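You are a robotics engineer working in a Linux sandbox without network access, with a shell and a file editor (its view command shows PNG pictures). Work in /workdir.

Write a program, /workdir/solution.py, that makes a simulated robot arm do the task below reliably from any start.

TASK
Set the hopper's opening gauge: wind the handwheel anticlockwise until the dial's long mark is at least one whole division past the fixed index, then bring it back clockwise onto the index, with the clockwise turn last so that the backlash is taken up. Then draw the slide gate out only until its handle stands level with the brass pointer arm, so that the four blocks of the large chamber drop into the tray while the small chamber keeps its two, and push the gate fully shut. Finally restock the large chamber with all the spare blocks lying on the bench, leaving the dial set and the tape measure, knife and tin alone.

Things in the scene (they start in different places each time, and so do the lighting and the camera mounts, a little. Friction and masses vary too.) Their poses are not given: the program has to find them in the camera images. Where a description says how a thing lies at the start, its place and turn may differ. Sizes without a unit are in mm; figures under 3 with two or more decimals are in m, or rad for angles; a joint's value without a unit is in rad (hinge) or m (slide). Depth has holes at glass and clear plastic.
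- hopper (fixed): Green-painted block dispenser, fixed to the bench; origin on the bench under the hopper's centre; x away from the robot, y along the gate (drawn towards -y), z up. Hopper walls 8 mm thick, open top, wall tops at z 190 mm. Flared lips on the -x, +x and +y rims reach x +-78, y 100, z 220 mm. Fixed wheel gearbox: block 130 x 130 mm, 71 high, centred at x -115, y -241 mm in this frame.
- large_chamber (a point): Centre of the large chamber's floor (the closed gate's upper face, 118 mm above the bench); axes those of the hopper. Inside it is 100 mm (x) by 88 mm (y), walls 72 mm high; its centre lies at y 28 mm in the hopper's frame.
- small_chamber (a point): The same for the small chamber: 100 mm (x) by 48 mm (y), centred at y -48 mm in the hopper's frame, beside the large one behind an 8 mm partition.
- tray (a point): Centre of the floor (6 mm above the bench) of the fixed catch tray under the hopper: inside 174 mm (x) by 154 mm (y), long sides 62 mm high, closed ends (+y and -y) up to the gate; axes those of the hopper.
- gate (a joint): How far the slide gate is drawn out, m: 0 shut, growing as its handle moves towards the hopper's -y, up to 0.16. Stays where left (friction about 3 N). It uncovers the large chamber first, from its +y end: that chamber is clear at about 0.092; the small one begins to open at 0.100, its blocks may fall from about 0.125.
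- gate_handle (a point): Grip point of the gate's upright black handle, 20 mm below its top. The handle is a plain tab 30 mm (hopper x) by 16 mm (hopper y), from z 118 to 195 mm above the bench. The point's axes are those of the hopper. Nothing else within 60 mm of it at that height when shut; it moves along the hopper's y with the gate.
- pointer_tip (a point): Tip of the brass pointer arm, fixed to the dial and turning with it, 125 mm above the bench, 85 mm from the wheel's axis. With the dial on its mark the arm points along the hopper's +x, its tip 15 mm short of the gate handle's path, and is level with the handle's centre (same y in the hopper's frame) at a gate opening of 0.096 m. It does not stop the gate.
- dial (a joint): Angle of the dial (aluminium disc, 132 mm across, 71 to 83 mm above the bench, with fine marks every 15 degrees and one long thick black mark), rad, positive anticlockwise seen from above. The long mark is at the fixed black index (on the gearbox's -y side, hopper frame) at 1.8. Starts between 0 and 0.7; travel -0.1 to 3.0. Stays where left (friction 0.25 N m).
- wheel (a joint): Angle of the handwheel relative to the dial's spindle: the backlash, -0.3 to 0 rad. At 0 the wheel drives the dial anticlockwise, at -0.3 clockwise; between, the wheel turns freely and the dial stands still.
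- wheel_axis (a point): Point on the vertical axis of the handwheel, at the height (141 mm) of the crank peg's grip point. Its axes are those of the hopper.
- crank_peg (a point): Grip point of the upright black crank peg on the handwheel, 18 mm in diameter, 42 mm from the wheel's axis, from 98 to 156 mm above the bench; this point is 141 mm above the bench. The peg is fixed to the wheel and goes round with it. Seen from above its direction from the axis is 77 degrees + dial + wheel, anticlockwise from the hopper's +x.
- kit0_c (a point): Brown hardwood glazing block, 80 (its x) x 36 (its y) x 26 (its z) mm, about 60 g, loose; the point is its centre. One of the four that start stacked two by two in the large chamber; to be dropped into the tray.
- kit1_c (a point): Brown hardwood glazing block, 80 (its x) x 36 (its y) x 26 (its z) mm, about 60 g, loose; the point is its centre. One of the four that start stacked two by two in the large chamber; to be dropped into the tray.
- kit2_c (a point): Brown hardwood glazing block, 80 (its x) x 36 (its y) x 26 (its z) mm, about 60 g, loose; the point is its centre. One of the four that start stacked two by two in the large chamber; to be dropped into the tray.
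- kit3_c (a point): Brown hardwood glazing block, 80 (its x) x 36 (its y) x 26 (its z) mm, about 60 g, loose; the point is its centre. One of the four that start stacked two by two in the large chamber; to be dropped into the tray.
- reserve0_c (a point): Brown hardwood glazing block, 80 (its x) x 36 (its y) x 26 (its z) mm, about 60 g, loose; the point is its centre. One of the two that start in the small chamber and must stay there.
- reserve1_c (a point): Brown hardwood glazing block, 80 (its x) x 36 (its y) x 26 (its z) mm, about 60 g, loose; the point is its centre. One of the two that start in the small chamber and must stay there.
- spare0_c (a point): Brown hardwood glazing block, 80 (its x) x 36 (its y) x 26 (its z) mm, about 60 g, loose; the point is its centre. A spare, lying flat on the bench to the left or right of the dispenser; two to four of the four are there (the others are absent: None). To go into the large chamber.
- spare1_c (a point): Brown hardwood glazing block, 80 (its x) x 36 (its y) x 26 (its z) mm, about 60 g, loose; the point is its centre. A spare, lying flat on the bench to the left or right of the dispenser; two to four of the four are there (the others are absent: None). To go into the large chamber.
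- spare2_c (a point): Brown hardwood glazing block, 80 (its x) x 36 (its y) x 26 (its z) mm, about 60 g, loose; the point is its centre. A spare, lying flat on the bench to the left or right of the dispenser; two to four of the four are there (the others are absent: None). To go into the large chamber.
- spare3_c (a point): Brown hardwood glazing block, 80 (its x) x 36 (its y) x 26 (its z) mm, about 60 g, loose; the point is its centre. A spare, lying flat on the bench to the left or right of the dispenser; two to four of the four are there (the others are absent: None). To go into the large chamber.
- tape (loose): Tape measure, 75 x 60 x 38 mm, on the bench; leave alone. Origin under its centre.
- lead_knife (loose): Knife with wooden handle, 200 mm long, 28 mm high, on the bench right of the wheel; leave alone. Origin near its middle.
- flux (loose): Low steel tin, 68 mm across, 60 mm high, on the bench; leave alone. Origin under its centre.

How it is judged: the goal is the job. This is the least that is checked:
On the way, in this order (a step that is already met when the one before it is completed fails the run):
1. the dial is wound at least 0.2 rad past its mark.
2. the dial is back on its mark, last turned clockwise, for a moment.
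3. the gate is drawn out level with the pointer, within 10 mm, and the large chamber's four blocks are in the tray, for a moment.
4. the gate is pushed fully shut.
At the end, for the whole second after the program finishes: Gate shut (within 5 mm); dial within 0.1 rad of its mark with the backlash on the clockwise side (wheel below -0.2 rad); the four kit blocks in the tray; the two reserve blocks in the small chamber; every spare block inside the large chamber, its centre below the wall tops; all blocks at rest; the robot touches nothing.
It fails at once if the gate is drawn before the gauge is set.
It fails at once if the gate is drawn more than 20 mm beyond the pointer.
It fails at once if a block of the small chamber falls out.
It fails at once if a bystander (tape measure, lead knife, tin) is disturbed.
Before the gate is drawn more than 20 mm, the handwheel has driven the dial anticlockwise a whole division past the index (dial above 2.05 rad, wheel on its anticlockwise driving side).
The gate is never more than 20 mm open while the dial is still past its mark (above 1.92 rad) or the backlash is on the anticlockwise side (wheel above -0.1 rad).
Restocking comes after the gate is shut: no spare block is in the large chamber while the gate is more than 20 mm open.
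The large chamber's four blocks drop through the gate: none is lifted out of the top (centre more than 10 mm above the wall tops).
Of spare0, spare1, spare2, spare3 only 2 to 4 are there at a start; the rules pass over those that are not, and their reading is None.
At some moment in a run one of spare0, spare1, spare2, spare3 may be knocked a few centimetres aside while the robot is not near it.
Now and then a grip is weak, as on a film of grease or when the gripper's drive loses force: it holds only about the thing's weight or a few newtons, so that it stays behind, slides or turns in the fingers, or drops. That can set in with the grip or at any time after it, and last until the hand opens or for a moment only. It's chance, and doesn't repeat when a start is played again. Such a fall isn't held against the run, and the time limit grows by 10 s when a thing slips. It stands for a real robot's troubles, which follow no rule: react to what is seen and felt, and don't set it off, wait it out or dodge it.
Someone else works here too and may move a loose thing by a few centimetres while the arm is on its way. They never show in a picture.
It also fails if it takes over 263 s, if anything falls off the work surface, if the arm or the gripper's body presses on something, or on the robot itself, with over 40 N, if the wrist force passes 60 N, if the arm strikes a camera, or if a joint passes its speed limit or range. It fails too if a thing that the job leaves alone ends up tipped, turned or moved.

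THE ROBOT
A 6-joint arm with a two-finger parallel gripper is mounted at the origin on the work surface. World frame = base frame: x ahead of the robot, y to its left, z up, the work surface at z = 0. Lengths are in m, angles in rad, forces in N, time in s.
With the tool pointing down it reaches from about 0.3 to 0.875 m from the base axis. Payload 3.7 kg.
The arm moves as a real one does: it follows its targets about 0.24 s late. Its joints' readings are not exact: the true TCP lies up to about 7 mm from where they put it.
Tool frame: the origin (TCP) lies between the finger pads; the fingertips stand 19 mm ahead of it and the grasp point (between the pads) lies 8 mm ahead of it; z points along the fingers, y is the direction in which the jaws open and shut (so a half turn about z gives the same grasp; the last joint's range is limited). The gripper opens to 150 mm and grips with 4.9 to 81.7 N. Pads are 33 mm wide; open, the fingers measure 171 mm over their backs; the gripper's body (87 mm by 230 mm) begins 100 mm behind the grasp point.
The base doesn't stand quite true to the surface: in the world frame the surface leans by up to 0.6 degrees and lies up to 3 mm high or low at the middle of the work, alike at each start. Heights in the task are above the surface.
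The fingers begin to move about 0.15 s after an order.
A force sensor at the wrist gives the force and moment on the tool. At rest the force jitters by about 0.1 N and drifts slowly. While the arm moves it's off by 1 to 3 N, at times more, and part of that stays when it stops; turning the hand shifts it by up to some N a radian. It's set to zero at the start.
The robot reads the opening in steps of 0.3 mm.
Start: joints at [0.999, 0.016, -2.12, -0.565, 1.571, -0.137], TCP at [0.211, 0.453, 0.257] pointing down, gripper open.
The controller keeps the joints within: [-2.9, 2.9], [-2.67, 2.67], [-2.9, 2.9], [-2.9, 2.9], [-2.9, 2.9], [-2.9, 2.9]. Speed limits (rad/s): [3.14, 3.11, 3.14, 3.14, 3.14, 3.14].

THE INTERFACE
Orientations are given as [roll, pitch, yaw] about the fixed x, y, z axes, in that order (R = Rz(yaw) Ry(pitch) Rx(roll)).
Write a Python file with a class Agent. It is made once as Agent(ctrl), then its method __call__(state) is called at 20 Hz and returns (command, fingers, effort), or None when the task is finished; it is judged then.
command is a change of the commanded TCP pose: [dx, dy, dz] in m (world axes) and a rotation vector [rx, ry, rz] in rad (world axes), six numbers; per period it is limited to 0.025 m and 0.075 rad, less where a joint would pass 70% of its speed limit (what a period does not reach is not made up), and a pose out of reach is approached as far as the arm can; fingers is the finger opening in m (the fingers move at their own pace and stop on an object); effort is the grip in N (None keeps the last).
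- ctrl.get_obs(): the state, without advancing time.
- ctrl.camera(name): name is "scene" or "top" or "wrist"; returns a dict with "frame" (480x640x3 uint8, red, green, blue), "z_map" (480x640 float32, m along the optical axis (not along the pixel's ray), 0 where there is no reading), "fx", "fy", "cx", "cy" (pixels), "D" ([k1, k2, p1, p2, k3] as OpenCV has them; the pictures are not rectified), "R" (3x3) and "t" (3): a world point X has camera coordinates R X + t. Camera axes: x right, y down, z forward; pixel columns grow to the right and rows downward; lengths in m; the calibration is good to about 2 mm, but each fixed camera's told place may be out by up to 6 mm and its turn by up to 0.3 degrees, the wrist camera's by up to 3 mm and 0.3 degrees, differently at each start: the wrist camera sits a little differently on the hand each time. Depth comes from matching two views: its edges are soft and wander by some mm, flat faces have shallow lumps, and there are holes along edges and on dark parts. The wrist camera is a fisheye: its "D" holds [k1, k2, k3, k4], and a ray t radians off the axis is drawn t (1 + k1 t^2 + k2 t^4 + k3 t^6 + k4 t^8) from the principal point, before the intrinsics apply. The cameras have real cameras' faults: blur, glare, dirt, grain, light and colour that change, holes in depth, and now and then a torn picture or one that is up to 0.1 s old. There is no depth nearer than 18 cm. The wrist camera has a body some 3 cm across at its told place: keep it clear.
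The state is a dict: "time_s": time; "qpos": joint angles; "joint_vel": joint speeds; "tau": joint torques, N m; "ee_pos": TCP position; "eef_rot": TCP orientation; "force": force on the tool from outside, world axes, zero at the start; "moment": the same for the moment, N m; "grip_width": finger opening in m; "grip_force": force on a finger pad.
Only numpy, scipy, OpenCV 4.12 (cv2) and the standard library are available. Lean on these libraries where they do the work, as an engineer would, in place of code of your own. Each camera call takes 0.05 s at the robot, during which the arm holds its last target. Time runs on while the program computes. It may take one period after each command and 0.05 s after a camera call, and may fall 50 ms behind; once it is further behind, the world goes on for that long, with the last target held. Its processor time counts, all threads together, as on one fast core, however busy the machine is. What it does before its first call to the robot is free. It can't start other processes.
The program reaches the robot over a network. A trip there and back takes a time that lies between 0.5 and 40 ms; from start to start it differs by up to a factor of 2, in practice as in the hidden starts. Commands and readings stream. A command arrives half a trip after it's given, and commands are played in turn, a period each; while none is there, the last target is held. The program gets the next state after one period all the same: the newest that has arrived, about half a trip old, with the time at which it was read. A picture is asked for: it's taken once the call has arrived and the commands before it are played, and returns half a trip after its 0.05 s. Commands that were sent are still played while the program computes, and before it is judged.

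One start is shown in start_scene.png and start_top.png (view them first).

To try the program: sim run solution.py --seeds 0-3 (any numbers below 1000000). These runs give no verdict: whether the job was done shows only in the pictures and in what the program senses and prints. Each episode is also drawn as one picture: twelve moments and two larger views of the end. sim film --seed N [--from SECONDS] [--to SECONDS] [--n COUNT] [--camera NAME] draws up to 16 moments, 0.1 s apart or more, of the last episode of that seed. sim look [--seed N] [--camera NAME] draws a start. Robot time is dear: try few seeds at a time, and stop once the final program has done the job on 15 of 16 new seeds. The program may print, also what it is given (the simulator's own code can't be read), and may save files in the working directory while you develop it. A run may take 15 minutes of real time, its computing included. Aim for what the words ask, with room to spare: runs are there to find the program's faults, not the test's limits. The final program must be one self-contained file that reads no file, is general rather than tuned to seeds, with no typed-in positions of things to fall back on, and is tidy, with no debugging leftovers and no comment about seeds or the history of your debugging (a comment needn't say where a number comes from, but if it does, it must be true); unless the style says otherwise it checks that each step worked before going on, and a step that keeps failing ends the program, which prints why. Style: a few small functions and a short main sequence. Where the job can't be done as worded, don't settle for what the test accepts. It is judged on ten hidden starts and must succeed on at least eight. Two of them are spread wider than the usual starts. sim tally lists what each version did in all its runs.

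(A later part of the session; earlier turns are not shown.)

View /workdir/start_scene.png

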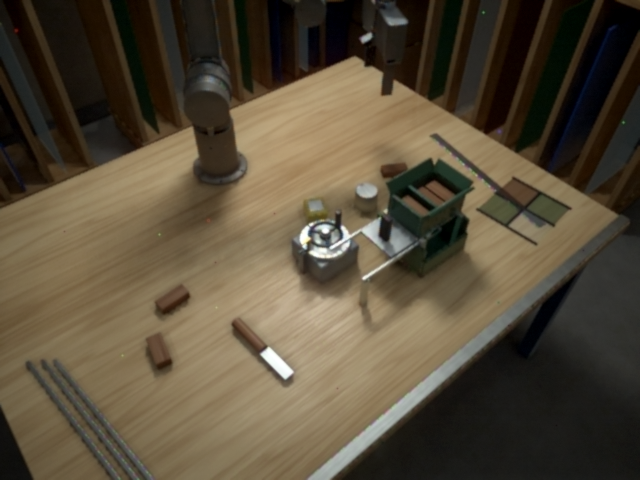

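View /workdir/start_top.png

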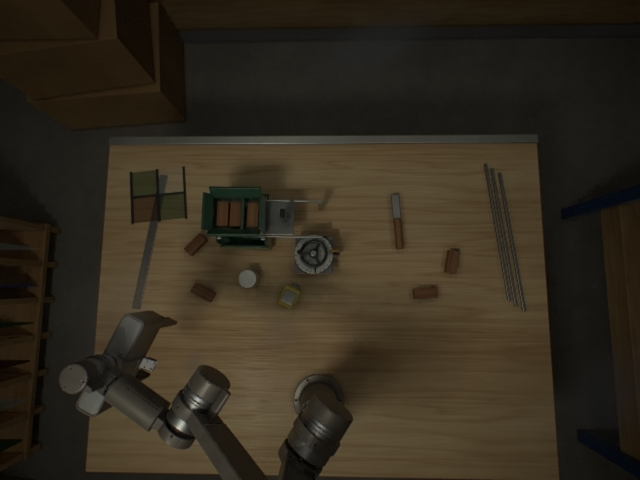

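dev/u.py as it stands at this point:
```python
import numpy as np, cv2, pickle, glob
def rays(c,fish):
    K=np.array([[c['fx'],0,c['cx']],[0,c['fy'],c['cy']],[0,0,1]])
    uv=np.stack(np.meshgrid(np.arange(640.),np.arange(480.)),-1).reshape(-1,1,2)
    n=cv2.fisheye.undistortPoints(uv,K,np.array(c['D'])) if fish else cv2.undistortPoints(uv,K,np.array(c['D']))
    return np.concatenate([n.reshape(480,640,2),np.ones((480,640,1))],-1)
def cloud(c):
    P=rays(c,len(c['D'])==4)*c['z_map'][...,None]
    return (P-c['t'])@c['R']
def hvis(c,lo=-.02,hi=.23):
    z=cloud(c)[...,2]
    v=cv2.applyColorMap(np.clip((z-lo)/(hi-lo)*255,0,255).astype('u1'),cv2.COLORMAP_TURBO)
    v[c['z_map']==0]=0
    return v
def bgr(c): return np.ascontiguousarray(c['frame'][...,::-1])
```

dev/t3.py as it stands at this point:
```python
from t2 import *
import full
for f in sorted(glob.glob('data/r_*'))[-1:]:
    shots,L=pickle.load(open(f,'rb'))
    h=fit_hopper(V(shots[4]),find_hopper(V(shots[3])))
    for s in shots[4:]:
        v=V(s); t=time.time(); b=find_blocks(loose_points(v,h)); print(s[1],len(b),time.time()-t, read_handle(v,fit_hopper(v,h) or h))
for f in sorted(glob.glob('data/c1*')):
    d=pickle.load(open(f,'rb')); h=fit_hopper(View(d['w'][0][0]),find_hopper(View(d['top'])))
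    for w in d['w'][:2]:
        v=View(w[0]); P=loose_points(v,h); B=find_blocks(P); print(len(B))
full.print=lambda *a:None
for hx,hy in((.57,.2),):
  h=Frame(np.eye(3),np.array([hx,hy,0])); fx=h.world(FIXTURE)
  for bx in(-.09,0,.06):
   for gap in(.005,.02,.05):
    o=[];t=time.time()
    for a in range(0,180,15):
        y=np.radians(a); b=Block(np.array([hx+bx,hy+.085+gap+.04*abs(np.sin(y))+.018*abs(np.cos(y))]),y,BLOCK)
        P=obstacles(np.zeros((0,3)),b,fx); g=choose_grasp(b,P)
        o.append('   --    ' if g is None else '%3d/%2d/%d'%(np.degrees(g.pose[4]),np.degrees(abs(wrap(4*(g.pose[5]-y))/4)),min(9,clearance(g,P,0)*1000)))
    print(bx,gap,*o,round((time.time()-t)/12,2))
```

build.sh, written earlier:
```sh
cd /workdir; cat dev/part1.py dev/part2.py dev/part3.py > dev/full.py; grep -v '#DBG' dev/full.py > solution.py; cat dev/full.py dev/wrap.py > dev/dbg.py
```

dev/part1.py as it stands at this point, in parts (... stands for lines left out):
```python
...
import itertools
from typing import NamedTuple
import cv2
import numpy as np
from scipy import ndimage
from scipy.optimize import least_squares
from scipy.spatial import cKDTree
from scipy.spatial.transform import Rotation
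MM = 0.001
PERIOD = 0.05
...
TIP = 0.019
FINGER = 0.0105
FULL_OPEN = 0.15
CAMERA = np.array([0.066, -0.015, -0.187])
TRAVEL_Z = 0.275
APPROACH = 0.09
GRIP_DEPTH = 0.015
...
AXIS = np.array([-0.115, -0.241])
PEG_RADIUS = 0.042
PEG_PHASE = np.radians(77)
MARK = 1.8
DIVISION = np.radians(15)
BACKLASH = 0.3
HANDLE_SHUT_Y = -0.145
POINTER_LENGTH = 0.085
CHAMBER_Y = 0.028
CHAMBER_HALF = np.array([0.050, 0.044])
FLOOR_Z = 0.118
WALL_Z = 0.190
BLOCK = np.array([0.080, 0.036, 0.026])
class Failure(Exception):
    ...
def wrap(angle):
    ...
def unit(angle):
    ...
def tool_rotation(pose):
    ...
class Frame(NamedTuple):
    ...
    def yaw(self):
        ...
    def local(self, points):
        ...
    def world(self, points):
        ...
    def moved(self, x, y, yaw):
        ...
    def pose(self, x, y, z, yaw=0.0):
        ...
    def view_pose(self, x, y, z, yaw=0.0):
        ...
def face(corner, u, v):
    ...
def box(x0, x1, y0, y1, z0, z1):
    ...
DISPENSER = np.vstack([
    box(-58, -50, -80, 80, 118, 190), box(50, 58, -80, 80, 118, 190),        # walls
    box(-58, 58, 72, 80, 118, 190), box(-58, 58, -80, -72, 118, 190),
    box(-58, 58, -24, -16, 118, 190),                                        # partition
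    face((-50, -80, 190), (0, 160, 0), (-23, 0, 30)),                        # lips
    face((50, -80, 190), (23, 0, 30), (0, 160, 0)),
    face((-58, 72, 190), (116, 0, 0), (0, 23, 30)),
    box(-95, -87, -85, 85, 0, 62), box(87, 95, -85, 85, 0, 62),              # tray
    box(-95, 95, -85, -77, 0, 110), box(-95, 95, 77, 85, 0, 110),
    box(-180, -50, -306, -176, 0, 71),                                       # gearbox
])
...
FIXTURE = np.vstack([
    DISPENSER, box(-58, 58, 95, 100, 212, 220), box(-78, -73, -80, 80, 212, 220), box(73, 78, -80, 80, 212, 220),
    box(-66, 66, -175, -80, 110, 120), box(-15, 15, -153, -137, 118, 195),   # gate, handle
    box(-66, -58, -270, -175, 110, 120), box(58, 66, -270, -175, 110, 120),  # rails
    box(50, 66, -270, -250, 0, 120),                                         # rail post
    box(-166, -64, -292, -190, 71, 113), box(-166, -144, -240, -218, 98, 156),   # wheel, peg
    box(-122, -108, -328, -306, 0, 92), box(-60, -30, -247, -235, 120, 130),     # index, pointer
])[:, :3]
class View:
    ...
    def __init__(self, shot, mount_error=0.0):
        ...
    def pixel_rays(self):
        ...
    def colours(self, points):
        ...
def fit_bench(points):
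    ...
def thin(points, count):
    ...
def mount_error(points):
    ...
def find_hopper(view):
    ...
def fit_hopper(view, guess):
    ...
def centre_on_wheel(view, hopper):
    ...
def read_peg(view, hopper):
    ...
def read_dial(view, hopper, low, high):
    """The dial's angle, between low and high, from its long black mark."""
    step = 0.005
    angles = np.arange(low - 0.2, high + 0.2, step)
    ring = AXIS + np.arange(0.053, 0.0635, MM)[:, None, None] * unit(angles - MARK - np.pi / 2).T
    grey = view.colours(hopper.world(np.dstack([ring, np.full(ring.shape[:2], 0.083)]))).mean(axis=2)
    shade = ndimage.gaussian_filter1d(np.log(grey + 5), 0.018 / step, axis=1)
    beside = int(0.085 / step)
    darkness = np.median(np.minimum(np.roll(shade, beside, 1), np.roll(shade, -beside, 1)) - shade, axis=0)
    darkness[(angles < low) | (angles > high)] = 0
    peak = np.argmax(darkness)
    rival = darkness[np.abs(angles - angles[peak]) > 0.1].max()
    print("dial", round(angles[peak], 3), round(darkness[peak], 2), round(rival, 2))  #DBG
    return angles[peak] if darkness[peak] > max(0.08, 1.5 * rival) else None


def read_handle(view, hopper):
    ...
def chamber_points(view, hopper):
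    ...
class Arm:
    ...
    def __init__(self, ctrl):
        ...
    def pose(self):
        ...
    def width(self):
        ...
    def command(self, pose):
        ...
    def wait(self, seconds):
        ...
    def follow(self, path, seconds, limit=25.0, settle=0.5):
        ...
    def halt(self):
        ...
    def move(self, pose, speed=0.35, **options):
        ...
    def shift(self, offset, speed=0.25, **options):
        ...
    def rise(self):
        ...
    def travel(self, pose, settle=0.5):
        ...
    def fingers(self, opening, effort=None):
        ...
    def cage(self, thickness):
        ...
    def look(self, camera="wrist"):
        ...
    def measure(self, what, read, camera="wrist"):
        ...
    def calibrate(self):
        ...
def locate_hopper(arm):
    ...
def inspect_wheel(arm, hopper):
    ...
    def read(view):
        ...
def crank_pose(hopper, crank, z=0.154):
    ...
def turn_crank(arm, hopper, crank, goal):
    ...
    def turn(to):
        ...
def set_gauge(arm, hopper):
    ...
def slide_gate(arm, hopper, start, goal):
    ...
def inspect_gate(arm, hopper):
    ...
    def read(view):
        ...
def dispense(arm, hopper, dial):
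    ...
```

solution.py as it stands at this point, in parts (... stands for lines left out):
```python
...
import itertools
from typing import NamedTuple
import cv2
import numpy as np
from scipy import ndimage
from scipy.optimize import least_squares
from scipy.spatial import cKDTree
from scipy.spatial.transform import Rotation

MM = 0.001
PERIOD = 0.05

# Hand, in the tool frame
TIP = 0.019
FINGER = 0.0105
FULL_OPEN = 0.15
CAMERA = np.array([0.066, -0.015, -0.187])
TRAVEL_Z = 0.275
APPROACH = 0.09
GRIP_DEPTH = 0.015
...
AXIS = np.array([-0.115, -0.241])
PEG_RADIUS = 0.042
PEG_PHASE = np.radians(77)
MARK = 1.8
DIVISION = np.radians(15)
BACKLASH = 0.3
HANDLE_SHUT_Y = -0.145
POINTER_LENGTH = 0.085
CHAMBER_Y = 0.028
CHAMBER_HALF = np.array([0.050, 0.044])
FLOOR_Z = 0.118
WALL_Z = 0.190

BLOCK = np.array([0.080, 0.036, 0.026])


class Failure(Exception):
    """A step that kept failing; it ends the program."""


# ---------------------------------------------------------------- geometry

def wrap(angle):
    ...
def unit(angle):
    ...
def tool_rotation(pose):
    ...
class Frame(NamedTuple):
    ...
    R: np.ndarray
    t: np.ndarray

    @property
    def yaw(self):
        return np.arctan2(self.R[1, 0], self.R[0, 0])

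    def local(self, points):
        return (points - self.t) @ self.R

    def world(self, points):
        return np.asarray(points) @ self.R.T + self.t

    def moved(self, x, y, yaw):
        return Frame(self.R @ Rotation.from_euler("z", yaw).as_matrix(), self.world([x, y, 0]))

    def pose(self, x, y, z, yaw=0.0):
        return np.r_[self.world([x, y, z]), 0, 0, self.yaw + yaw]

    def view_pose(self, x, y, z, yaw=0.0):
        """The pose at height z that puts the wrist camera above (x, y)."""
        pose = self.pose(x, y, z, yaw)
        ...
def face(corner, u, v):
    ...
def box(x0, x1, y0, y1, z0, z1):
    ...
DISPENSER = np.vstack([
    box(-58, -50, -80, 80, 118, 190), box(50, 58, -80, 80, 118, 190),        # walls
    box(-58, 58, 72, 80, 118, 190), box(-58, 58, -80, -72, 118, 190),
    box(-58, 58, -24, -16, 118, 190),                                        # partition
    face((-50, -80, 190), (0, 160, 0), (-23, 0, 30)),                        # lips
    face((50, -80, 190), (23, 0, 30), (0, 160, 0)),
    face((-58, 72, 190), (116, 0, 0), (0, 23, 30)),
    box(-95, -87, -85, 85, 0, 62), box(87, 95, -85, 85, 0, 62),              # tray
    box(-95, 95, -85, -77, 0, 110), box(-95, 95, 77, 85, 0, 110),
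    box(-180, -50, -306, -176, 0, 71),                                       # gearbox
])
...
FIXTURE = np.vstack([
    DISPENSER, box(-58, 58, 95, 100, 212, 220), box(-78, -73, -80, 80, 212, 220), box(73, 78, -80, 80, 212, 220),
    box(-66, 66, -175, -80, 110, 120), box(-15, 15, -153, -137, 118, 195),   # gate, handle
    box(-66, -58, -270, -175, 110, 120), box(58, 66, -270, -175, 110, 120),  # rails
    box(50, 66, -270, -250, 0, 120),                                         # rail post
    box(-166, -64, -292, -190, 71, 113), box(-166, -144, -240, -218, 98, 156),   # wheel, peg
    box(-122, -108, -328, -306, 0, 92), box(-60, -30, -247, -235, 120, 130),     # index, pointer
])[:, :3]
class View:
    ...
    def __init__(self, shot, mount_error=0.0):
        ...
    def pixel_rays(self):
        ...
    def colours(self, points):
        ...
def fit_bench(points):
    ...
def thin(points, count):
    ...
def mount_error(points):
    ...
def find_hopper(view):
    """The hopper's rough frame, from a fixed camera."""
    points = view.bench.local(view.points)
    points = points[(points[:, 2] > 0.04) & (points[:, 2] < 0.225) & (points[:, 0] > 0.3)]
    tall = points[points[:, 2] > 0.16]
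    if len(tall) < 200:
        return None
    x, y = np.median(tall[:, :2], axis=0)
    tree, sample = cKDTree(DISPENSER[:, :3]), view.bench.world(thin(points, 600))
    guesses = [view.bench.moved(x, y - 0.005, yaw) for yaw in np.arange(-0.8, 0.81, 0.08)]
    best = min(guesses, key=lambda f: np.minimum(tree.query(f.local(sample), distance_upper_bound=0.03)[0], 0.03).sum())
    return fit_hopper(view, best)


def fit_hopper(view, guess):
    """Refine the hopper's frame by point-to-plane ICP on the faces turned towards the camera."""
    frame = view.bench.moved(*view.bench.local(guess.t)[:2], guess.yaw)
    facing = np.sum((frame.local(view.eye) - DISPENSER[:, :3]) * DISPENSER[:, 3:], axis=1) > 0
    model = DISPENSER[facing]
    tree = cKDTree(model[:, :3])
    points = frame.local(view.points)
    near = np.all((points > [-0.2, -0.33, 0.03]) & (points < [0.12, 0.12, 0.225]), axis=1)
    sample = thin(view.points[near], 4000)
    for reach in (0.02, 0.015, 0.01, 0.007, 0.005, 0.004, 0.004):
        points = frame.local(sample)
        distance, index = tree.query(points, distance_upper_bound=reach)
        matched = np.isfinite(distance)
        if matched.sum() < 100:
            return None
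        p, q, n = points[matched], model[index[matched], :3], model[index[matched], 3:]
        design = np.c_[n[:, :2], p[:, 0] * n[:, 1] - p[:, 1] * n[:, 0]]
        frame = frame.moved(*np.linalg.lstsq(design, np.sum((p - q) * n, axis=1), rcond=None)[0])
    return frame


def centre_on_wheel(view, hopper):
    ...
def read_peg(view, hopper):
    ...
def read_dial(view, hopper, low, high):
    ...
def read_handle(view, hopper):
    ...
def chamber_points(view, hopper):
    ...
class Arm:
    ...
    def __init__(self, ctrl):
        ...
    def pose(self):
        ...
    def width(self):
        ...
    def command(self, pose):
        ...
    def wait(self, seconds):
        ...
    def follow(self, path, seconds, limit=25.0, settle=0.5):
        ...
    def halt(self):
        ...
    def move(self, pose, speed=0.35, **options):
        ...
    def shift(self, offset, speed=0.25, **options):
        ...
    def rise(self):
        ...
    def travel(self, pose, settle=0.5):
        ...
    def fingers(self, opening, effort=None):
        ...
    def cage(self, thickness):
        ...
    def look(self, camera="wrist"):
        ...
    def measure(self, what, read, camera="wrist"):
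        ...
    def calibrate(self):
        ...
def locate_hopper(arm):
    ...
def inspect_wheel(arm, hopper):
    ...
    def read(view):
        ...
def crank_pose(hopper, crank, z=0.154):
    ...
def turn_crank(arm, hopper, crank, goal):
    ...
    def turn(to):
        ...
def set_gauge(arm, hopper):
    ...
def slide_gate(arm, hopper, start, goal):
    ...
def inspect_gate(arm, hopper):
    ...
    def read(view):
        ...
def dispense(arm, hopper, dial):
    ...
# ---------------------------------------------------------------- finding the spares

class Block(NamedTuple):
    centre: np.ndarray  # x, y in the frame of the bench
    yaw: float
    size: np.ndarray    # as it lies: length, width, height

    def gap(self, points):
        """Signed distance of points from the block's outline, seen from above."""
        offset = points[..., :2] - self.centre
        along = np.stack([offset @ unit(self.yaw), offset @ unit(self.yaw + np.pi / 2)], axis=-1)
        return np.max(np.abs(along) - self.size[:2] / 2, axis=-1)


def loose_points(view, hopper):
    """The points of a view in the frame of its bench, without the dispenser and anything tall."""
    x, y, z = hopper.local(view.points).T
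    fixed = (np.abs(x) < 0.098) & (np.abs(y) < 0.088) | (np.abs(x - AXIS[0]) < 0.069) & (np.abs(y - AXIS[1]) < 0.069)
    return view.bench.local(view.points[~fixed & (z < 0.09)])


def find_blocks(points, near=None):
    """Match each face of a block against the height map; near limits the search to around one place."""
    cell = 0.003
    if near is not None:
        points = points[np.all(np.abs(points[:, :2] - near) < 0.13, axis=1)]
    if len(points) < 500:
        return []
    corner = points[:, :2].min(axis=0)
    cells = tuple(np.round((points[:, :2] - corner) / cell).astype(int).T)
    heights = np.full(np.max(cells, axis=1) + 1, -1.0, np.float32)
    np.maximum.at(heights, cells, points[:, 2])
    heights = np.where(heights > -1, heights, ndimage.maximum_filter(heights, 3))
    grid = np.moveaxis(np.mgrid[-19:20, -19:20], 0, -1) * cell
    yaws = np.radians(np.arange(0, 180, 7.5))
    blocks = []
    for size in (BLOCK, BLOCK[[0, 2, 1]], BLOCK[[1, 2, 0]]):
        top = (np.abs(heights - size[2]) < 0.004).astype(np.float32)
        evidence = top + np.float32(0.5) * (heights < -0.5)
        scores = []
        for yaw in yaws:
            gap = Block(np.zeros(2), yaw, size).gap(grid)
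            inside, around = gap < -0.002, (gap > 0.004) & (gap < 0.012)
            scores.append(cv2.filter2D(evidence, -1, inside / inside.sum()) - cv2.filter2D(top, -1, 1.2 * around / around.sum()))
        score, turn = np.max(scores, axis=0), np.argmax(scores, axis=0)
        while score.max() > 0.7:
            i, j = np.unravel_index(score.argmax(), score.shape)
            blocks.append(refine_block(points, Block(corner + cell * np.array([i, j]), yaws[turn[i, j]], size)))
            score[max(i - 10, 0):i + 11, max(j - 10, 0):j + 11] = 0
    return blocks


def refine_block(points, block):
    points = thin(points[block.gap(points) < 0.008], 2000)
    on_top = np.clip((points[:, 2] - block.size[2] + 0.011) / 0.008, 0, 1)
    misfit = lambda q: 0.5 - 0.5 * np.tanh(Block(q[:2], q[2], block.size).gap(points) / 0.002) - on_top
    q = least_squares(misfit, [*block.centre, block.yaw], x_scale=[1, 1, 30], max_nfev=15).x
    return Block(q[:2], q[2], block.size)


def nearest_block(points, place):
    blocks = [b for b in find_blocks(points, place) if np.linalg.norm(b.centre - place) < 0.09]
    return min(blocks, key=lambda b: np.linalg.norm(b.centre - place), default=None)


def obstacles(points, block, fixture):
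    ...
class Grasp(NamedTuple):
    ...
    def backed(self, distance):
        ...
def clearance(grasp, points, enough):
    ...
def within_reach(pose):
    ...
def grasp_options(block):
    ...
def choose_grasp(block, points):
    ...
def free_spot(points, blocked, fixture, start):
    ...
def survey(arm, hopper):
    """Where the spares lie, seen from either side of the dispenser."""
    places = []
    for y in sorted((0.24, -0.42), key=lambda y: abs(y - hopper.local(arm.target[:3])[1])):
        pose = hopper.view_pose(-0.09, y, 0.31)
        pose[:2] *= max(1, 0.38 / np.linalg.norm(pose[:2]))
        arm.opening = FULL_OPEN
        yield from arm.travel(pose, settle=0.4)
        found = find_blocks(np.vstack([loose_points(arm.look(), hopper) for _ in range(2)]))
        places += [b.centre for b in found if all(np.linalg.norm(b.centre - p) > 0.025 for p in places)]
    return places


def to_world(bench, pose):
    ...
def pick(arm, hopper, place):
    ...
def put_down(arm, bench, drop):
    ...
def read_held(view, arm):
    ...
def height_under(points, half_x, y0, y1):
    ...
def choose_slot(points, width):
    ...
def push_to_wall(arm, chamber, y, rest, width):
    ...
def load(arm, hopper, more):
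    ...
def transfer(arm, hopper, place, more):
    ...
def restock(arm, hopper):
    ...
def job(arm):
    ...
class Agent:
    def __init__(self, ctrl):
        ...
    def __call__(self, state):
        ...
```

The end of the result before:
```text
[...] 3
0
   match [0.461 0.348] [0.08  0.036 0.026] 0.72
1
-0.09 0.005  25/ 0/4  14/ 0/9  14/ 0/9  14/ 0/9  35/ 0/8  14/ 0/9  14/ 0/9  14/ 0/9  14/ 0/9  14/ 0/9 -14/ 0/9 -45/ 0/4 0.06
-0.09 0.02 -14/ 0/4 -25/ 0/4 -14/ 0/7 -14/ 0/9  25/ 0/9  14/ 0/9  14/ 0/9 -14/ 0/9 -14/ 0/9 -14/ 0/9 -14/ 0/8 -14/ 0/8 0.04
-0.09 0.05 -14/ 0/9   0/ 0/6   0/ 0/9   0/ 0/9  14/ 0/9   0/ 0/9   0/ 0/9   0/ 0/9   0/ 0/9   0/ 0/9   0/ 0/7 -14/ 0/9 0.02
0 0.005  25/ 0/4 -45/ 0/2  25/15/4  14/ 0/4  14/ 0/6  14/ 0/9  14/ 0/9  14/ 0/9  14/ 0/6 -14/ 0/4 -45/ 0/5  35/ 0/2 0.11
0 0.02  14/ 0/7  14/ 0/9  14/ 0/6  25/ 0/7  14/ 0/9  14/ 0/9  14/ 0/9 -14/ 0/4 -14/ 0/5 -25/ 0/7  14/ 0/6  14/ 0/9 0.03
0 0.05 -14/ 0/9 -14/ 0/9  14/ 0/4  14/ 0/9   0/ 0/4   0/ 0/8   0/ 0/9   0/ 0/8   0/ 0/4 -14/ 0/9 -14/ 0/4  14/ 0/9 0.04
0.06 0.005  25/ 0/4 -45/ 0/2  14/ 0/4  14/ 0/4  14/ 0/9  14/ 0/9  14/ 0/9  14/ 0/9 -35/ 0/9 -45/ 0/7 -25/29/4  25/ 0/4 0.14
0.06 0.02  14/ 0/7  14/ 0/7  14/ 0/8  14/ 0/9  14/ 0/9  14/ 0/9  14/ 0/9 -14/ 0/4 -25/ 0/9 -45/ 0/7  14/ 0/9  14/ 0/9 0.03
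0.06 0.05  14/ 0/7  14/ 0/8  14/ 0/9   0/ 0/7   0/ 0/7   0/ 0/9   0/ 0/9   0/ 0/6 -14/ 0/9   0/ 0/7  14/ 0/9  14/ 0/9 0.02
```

```bash
cd /workdir; cat > dev/v5.py <<'E'
from u import *
F=sorted(glob.glob('data/c1*'))
T=[]
for f in F[1:]:
    d=pickle.load(open(f,'rb'))
    T.append(np.hstack([bgr(d['w'][0][0])[:320],hvis(d['w'][0][0],-.01,.06)[:320]]))
cv2.imwrite('pics/a.png',np.vstack(T))
T=[]
for f in sorted(glob.glob('data/c0*')):
    d=pickle.load(open(f,'rb')); T.append(cv2.resize(np.hstack([bgr(d['wrist'])[:320],hvis(d['wrist'],-.01,.06)[:320]]),None,fx=.4,fy=.4,interpolation=cv2.INTER_AREA))
cv2.imwrite('pics/b.png',np.vstack([np.hstack(T[i:i+3]) for i in range(0,18,3)]))
E
python3 dev/v5.py
```

View /workdir/pics/a.png

View /workdir/pics/b.png

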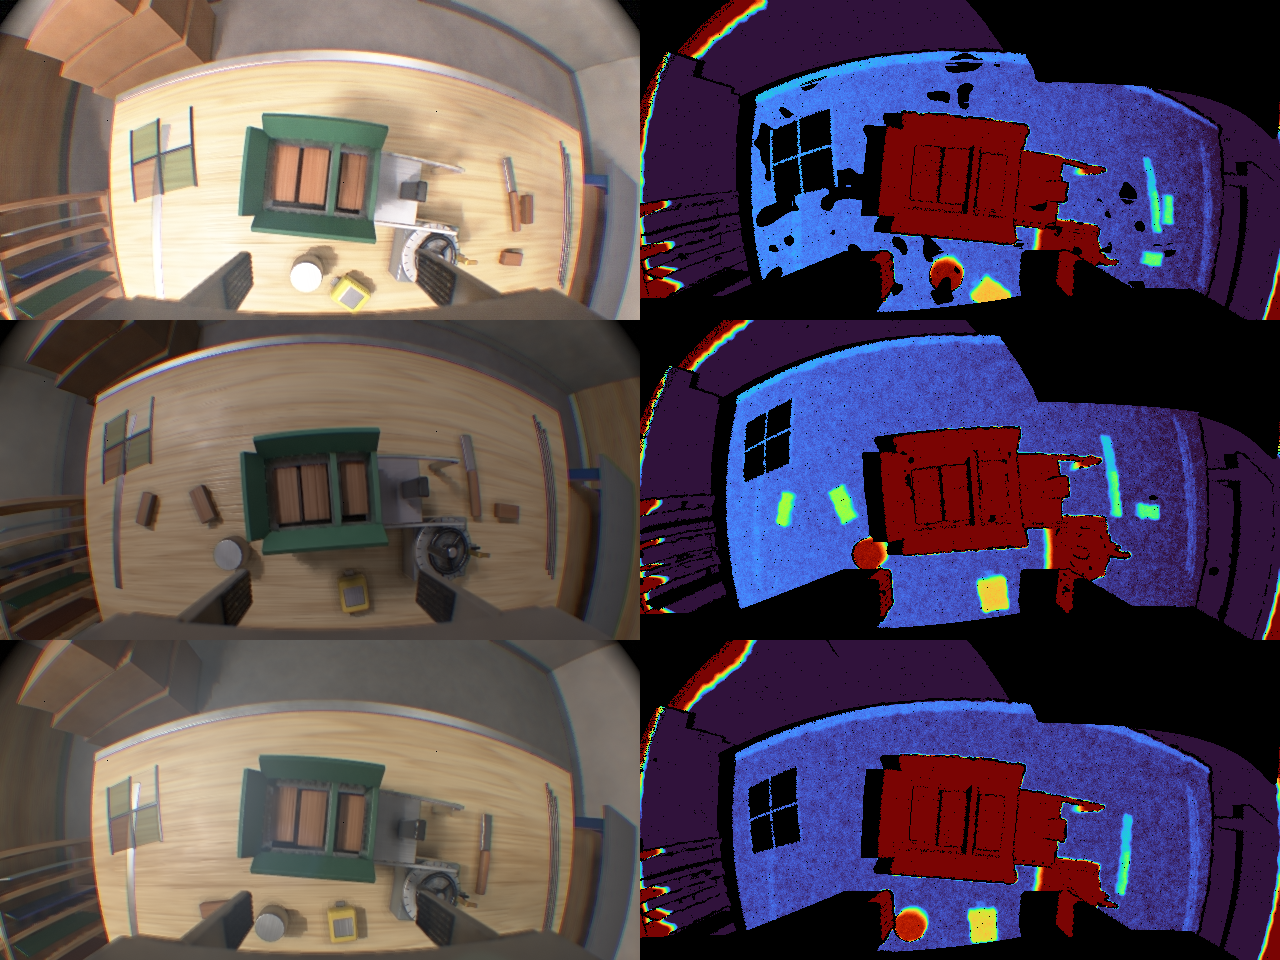

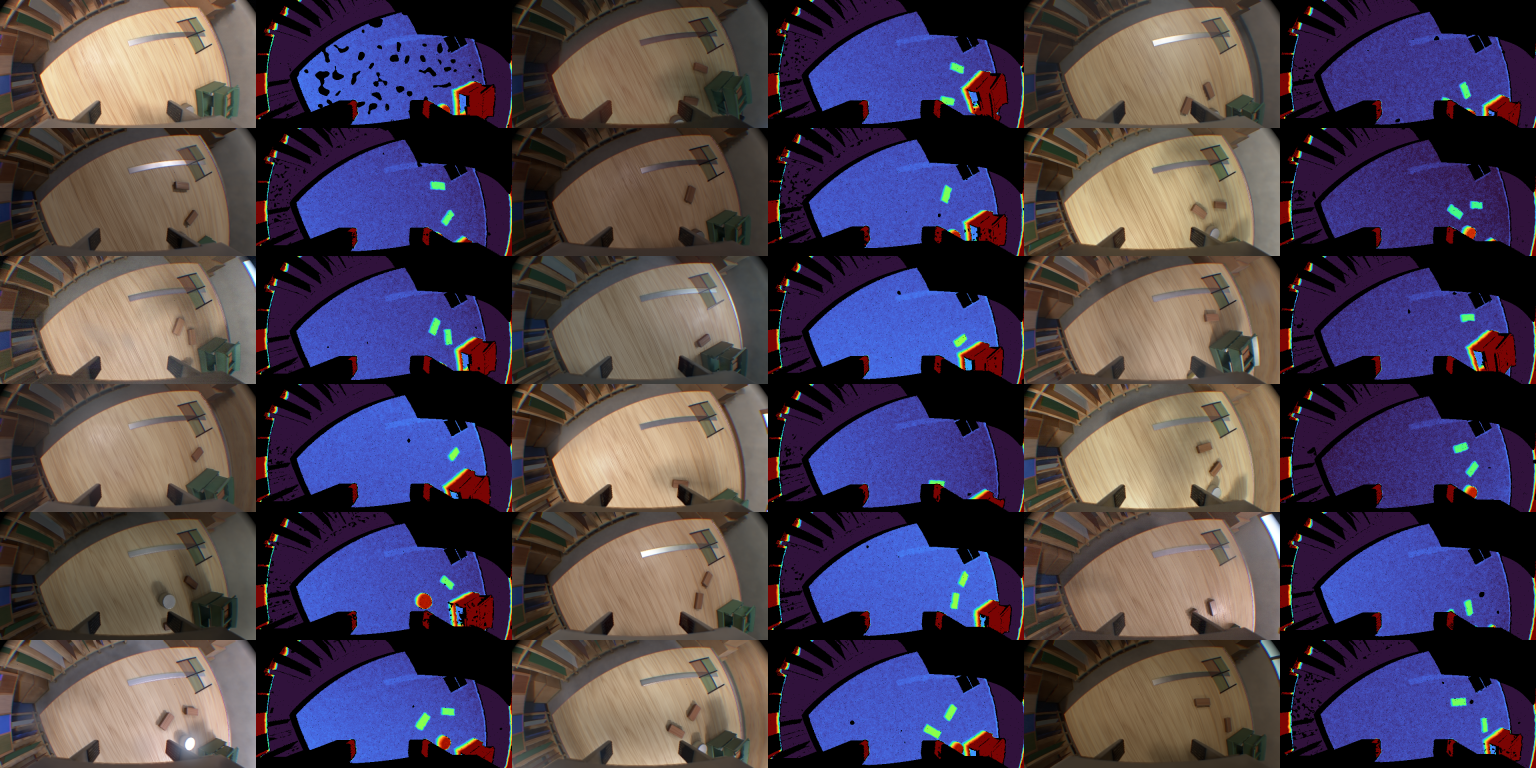

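```bash
cd /workdir; cat > dev/ed.py <<'E'
class F:
    def __init__(s,n): s.n=n; s.s=open(n).read()
    def rep(s,a,b):
        assert s.s.count(a)==1,(a,s.s.count(a)); s.s=s.s.replace(a,b); s.w()
    def between(s,a,b,new):
        i=s.s.index(a); j=s.s.index(b,i) if b else len(s.s); s.s=s.s[:i]+new+s.s[j:]; s.w()
    def w(s): open(s.n,'w').write(s.s)
p1,p2,p3=(F('/workdir/dev/part%d.py'%i) for i in (1,2,3))
E
cd dev; python3 - <<'E'
from ed import *
p2.between('    def gap(self','def loose_points','''    def local(self, points):
        return (points[..., :2] - self.centre) @ np.c_[unit(self.yaw), unit(self.yaw + np.pi / 2)]

    def gap(self, points):
        """Signed distance of points from the block's outline, seen from above."""
        beyond = np.abs(self.local(points)) - self.size[:2] / 2
        return np.maximum(beyond[..., 0], beyond[..., 1])


''')
p2.between('def find_blocks','def refine_block','''def find_blocks(points):
    """The blocks among the points, whichever face they lie on."""
    if len(points) < 500:
        return []
    corner = points[:, :2].min(axis=0) - 8 * CELL
    cells = tuple(np.round((points[:, :2] - corner) / CELL).astype(int).T)
    heights = np.full(np.max(cells, axis=1) + 8, -np.inf)
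    np.maximum.at(heights, cells, points[:, 2])
    heights = np.where(np.isfinite(heights), heights, ndimage.maximum_filter(heights, 3))
    blocks = []
    for size in (BLOCK, BLOCK[[0, 2, 1]], BLOCK[[1, 2, 0]]):
        top = np.abs(heights - size[2]) < 0.004
        patches = ndimage.label(ndimage.binary_dilation(ndimage.binary_opening(top, np.ones((3, 3))), iterations=8))[0]
        for patch in ndimage.find_objects(patches):
            origin = corner + CELL * np.array([patch[0].start, patch[1].start])
            for centre, yaw in match_outline(top[patch], np.isinf(heights[patch]), size):
                block = refine_block(points, Block(origin + centre, yaw, size))
                if is_flat_topped(points, block):
                    blocks.append(block)
    return blocks


def match_outline(top, unseen, size):
    """Centres and turns at which the mask top is filled by a rectangle of this size, and not much more."""
    if top.sum() * CELL ** 2 < 0.4 * size[0] * size[1]:
        return
    grid = np.moveaxis(np.mgrid[-19:20, -19:20], 0, -1) * CELL
    yaws = np.radians(np.arange(0, 180, 10))
    scores = []
    for yaw in yaws:
        gap = Block(np.zeros(2), yaw, size).gap(grid)
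        inside, around = gap < -0.002, (gap > 0.004) & (gap < 0.012)
        scores.append(cv2.filter2D(top + 0.5 * unseen, -1, inside / inside.sum())
                      - cv2.filter2D(1.2 * top, -1, around / around.sum()))
    score, turn = np.max(scores, axis=0), np.argmax(scores, axis=0)
    while score.max() > (0.62 if size[2] == BLOCK[2] else 0.8):
        i, j = np.unravel_index(score.argmax(), score.shape)
        print("   match", size[2], round(score.max(), 2))  #DBG
        yield CELL * np.array([i, j]), yaws[turn[i, j]]
        score[max(i - 10, 0):i + 11, max(j - 10, 0):j + 11] = 0


def is_flat_topped(points, block):
    """Whether the top is level right out to both long edges, which the knife's round handle is not."""
    points = points[block.gap(points) < -0.003]
    across = block.local(points)[:, 1] / (block.size[1] / 2)
    strips = [points[strip, 2] for strip in (across < -0.6, np.abs(across) < 0.3, across > 0.6)]
    if min(map(len, strips)) < 10:
        return False
    left, middle, right = map(np.median, strips)
    print("      flat", block.centre.round(3), round(1000 * (middle - (left + right) / 2), 1), round(1000 * middle, 1))  #DBG
    return middle - (left + right) / 2 < 0.003


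''')
p2.rep("    blocks = [b for b in find_blocks(points, place) if","    around = points[np.all(np.abs(points[:, :2] - place) < 0.14, axis=1)]\n    blocks = [b for b in find_blocks(around) if")
p2.rep('''        pose = hopper.view_pose(-0.09, y, 0.31)
        pose[:2] *= max(1, 0.38 / np.linalg.norm(pose[:2]))
        arm.opening = FULL_OPEN
        yield from arm.travel(pose, settle=0.4)
''','''        arm.opening = FULL_OPEN
        yield from arm.travel(np.array([0.39, hopper.t[1] + y, 0.31, 0, 0, 0]), settle=0.4)
''')
p1.rep("BLOCK = np.array([0.080, 0.036, 0.026])\n","BLOCK = np.array([0.080, 0.036, 0.026])\nCELL = 0.003\n")
p1.rep("MM = 0.001\n","cv2.setNumThreads(1)\n\nMM = 0.001\n")
E
cd ..; sh dev/build.sh; sed -i '/^full.print/,$d' dev/t3.py; python3 dev/t3.py
```

```text
   match 0.026 0.94
      flat [ 0.633 -0.324] 1.5 25.9
2.8 1 0.12828707695007324 -0.14430612063603385
   match 0.026 0.95
      flat [ 0.633 -0.321] 0.8 26.0
   match 0.026 0.64
   match 0.026 0.63
5.7667 1 0.10219812393188477 -0.15574812013723394
   match 0.026 0.98
      flat [ 0.633 -0.322] 1.1 25.9
13.475 1 0.11438250541687012 None
   match 0.026 0.96
      flat [ 0.642 -0.246] 0.5 26.1
   match 0.026 0.77
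15.4917 1 0.09305167198181152 -0.16054794728935834
   match 0.026 0.94
      flat [ 0.642 -0.247] 0.3 25.8
16.7583 1 0.0710289478302002 -0.16039734712819603
   match 0.026 0.87
      flat [ 0.641 -0.247] 0.6 25.9
17.8667 1 0.07314085960388184 -0.16070580536172063
   match 0.026 0.97
      flat [ 0.642 -0.246] 0.4 25.8
22.0333 1 0.06434082984924316 -0.14476956494975526
   match 0.026 0.97
      flat [ 0.641 -0.251] 2.0 26.1
   match 0.026 0.63
      flat [ 0.712 -0.293] 9.3 25.3
32.1 1 0.07981991767883301 -0.1781068975456743
   match 0.026 0.94
   match 0.026 0.63
      flat [ 0.711 -0.292] 10.0 26.1
41.3083 0 0.07958149909973145 -0.2439314067788824
   match 0.026 0.97
      flat [ 0.641 -0.251] 1.6 26.0
52.625 1 0.06944680213928223 -0.14488491910066364
   match 0.026 0.95
      flat [0.536 0.472] 0.6 25.9
   match 0.026 0.91
54.3917 1 0.1310129165649414 -0.14570259356963083
   match 0.026 0.94
      flat [ 0.643 -0.243] 0.8 25.9
   match 0.026 0.65
      flat [ 0.713 -0.287] 8.9 25.8
57.3583 1 0.12066507339477539 -0.1600519934135756
   match 0.026 0.95
      flat [0.409 0.309] 0.7 25.7
   match 0.026 0.79
   match 0.026 0.81
      flat [0.53  0.442] 0.4 25.4
   match 0.026 0.96
      flat [ 0.522 -0.28 ] 0.9 25.6
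3
   match 0.026 0.91
      flat [ 0.42 -0.49] 2.0 25.4
   match 0.026 0.97
      flat [ 0.519 -0.277] 0.6 25.7
   match 0.026 0.63
2
   match 0.026 0.92
      flat [ 0.445 -0.322] 1.5 25.8
   match 0.026 0.93
1
   match 0.026 0.94
      flat [ 0.446 -0.321] 1.3 25.7
   match 0.026 0.95
1
   match 0.026 0.96
      flat [0.504 0.333] 0.4 25.9
   match 0.026 0.96
      flat [0.507 0.506] 0.6 25.7
   match 0.026 0.93
      flat [ 0.508 -0.417] 1.2 26.0
3
   match 0.026 0.94
   match 0.026 0.71
      flat [ 0.547 -0.298] 8.4 26.4
   match 0.026 0.96
      flat [ 0.509 -0.414] 0.7 25.9
1
0
   match 0.026 0.71
   match 0.026 0.64
      flat [ 0.539 -0.306] 6.5 24.8
0
```

```bash
cd /workdir/dev; python3 - <<'E'
from ed import *
p2.rep("for centre, yaw in match_outline","for centre, yaw, score in match_outline")
p2.rep("                if is_flat_topped(points, block):\n","                crown = top_crown(points, block)\n                if score > 0.8 if crown is None else crown < 0.004:\n")
p2.rep("yaws[turn[i, j]]\n","yaws[turn[i, j]], score[i, j]\n")
p2.rep('''def is_flat_topped(points, block):
    """Whether the top is level right out to both long edges, which the knife's round handle is not."""''','''def top_crown(points, block):
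    """How far the top's middle stands above its long edges: this tells the knife's round handle from a block."""''')
p2.rep("< 10:\n        return False","< 8:\n        return None")
p2.rep("return middle - (left + right) / 2 < 0.003","return middle - (left + right) / 2")
p2.rep('''        print("   match", size[2], round(score.max(), 2))  #DBG\n''','')
p2.rep('''    print("      flat", block.centre.round(3), round(1000 * (middle - (left + right) / 2), 1), round(1000 * middle, 1))  #DBG\n''','')
p1.rep('''    print("dial", round(angles[peak], 3), round(darkness[peak], 2), round(rival, 2))  #DBG''','''    print("   dial", round(angles[peak], 3), round(darkness[peak], 2), round(rival, 2))  #DBG''')
E
cd ..; sh dev/build.sh; time sim run dev/dbg.py --seeds 1
```

```text
seed 1: stopped at 153.56 s: the program stopped with an error, or used up its computing time (153.56 s, 0.4 s of it while the program computed)
  peaks (forces smoothed over 0.04 s; joint_speed as a share of its limit): {'wrist_N': 17.27, 'joint_speed': 0.48}; upsets: ['spare2 knocked at 38.7 s']
  printed:
    Traceback (most recent call last):
      File "/workdir/dev/dbg.py", line 916, in __call__
        s.sv=1; f='data/r_%d_%d.pkl'%(_tm.time()%1e6,_os.getpid()%1000); _pk.dump((s.cc.shots,np.array(s.log)),open(f,'wb')); print(f)
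                                                                         ~~~~~~~~^^^^^^^^^^^^^^^^^^^^^^^^^^^^^^^^^^^^^^^^^^^
    OSError: [Errno 27] File too large
       5.9 wheel centre [0.0017 0.0009]
       5.9    dial 0.335 0.68 0.11
       5.9 dial 0.335 rad, wheel -0.210 rad
      13.3    dial 2.136 0.86 0.2
      14.5    dial 2.276 0.88 0.24
      16.8    dial 1.905 0.87 0.21
      18.0    dial 1.815 0.89 0.22
      19.1    dial 1.807 0.88 0.21
      23.2 wheel centre [0.0014 0.0008]
      23.2    dial 1.833 1.01 0.16
      23.2 dial 1.833 rad, wheel -0.300 rad
      34.8 gate 0.0913 1111 0 [0.04  0.067 0.069]
      42.9 contact 42.8667 [ 7.3 -7.2 -6.9] [ 0.655   0.1232  0.1772 -0.0042 -0.0016  0.1932]
      46.1 gate -0.0011 2356 0 [0.116 0.118 0.119]
      50.8 4 spare blocks on the bench
      52.8    grasp [ 0.42  -0.488  0.03   0.     0.    -0.307] (np.float64(0.06), True) 0.0919
      55.2    again (array([ 0.0003, -0.0004]), np.float64(0.007), np.float64(0.0031)) [ 0.  0. -0.]
      63.1 the block slipped from the fingers
      65.6    grasp [ 0.521 -0.279  0.03   0.     0.    -1.239] (np.float64(0.046), True) 0.006
      68.7    again (array([ 0.0013, -0.0001]), np.float64(-0.033), np.float64(0.0009)) [-0.     -0.     -0.0001]
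      75.9    held 2117 0.021 0.0048 0.0011 0.0358
      75.9    slot [0.0076 0.1188 0.119  0.1507 0.1507] [ 0.0001 -0.0002 -0.0004] 0.0041
      80.0    release [-0.0007  0.008   0.1517] [-1.2 -0.2  0.1] 0.0358
      85.0 contact 85.025 [-0.4 -6.8  2.1] [ 0.6225  0.2894  0.1474 -0.0031 -0.0021  0.1982]
      85.4    pushed [ 0.0006 -0.0038  0.1505] -0.0022600000000000033 [-1.5 -4.9  1.7]
      88.1    grasp [ 0.494  0.499  0.03   0.     0.    -0.609] (np.float64(0.06), True) 0.0586
      90.8    again (array([ 0.0019, -0.0009]), np.float64(-0.009), np.float64(0.0304)) [ 0.     -0.      0.0003]
      97.2    held 2145 0.017 0.0048 0.0011 0.0358
      97.2    slot [-0.0126  0.1186  0.1447  0.1506  0.1667] [ 0.0001 -0.0002 -0.0004] 0.0047
     101.0    release [-0.0007 -0.0122  0.1677] [-1.3 -0.4 -0.4] 0.0358
     103.8    grasp [ 0.413  0.307  0.03   0.     0.    -0.567] (np.float64(0.06), True) 0.021
     106.5    again (array([0.0002, 0.0005]), np.float64(-0.017), np.float64(0.0082)) [ 0.     -0.      0.0005]
     112.7    held 2154 0.016 0.0048 0.0013 0.0358
     112.7    slot [0.0076 0.1448 0.1448 0.1768 0.1768] [ 0.     -0.0003 -0.0004] 0.0056
     116.5    release [-0.0009  0.008   0.1778] [-1.3 -0.  -0.3] 0.0358
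     122.2 2 spare blocks on the bench
     124.1    grasp [ 0.42  -0.486  0.03   0.     0.    -0.3  ] (np.float64(0.06), True) 0.109
     126.5    again (array([ 0.0004, -0.0005]), np.float64(-0.003), np.float64(0.0285)) [ 0.  0. -0.]
     134.3    held 2076 0.012 0.0049 0.0001 0.0358
     134.3    slot [0.0076 0.1706 0.1451 0.2027 0.2027] [ 0.0002 -0.0002 -0.0004] 0.0022
     137.8    release [0.0003 0.008  0.2036] [-1.1 -0.  -0.1] 0.0358
     142.9 contact 142.875 [-0.5 -6.8  1.5] [ 0.6225  0.2896  0.1992 -0.0031 -0.0019  0.1963]
     143.2    pushed [ 0.0005 -0.0034  0.2023] -0.0022600000000000033 [-1.6 -4.7  1.2]
     153.4 0 spare blocks on the bench
     153.4 done
seed 1 drawn, picture: /workdir/pics/film_25_1.png
1 run

real	3m26.515s
user	0m0.051s
sys	0m0.020s
```

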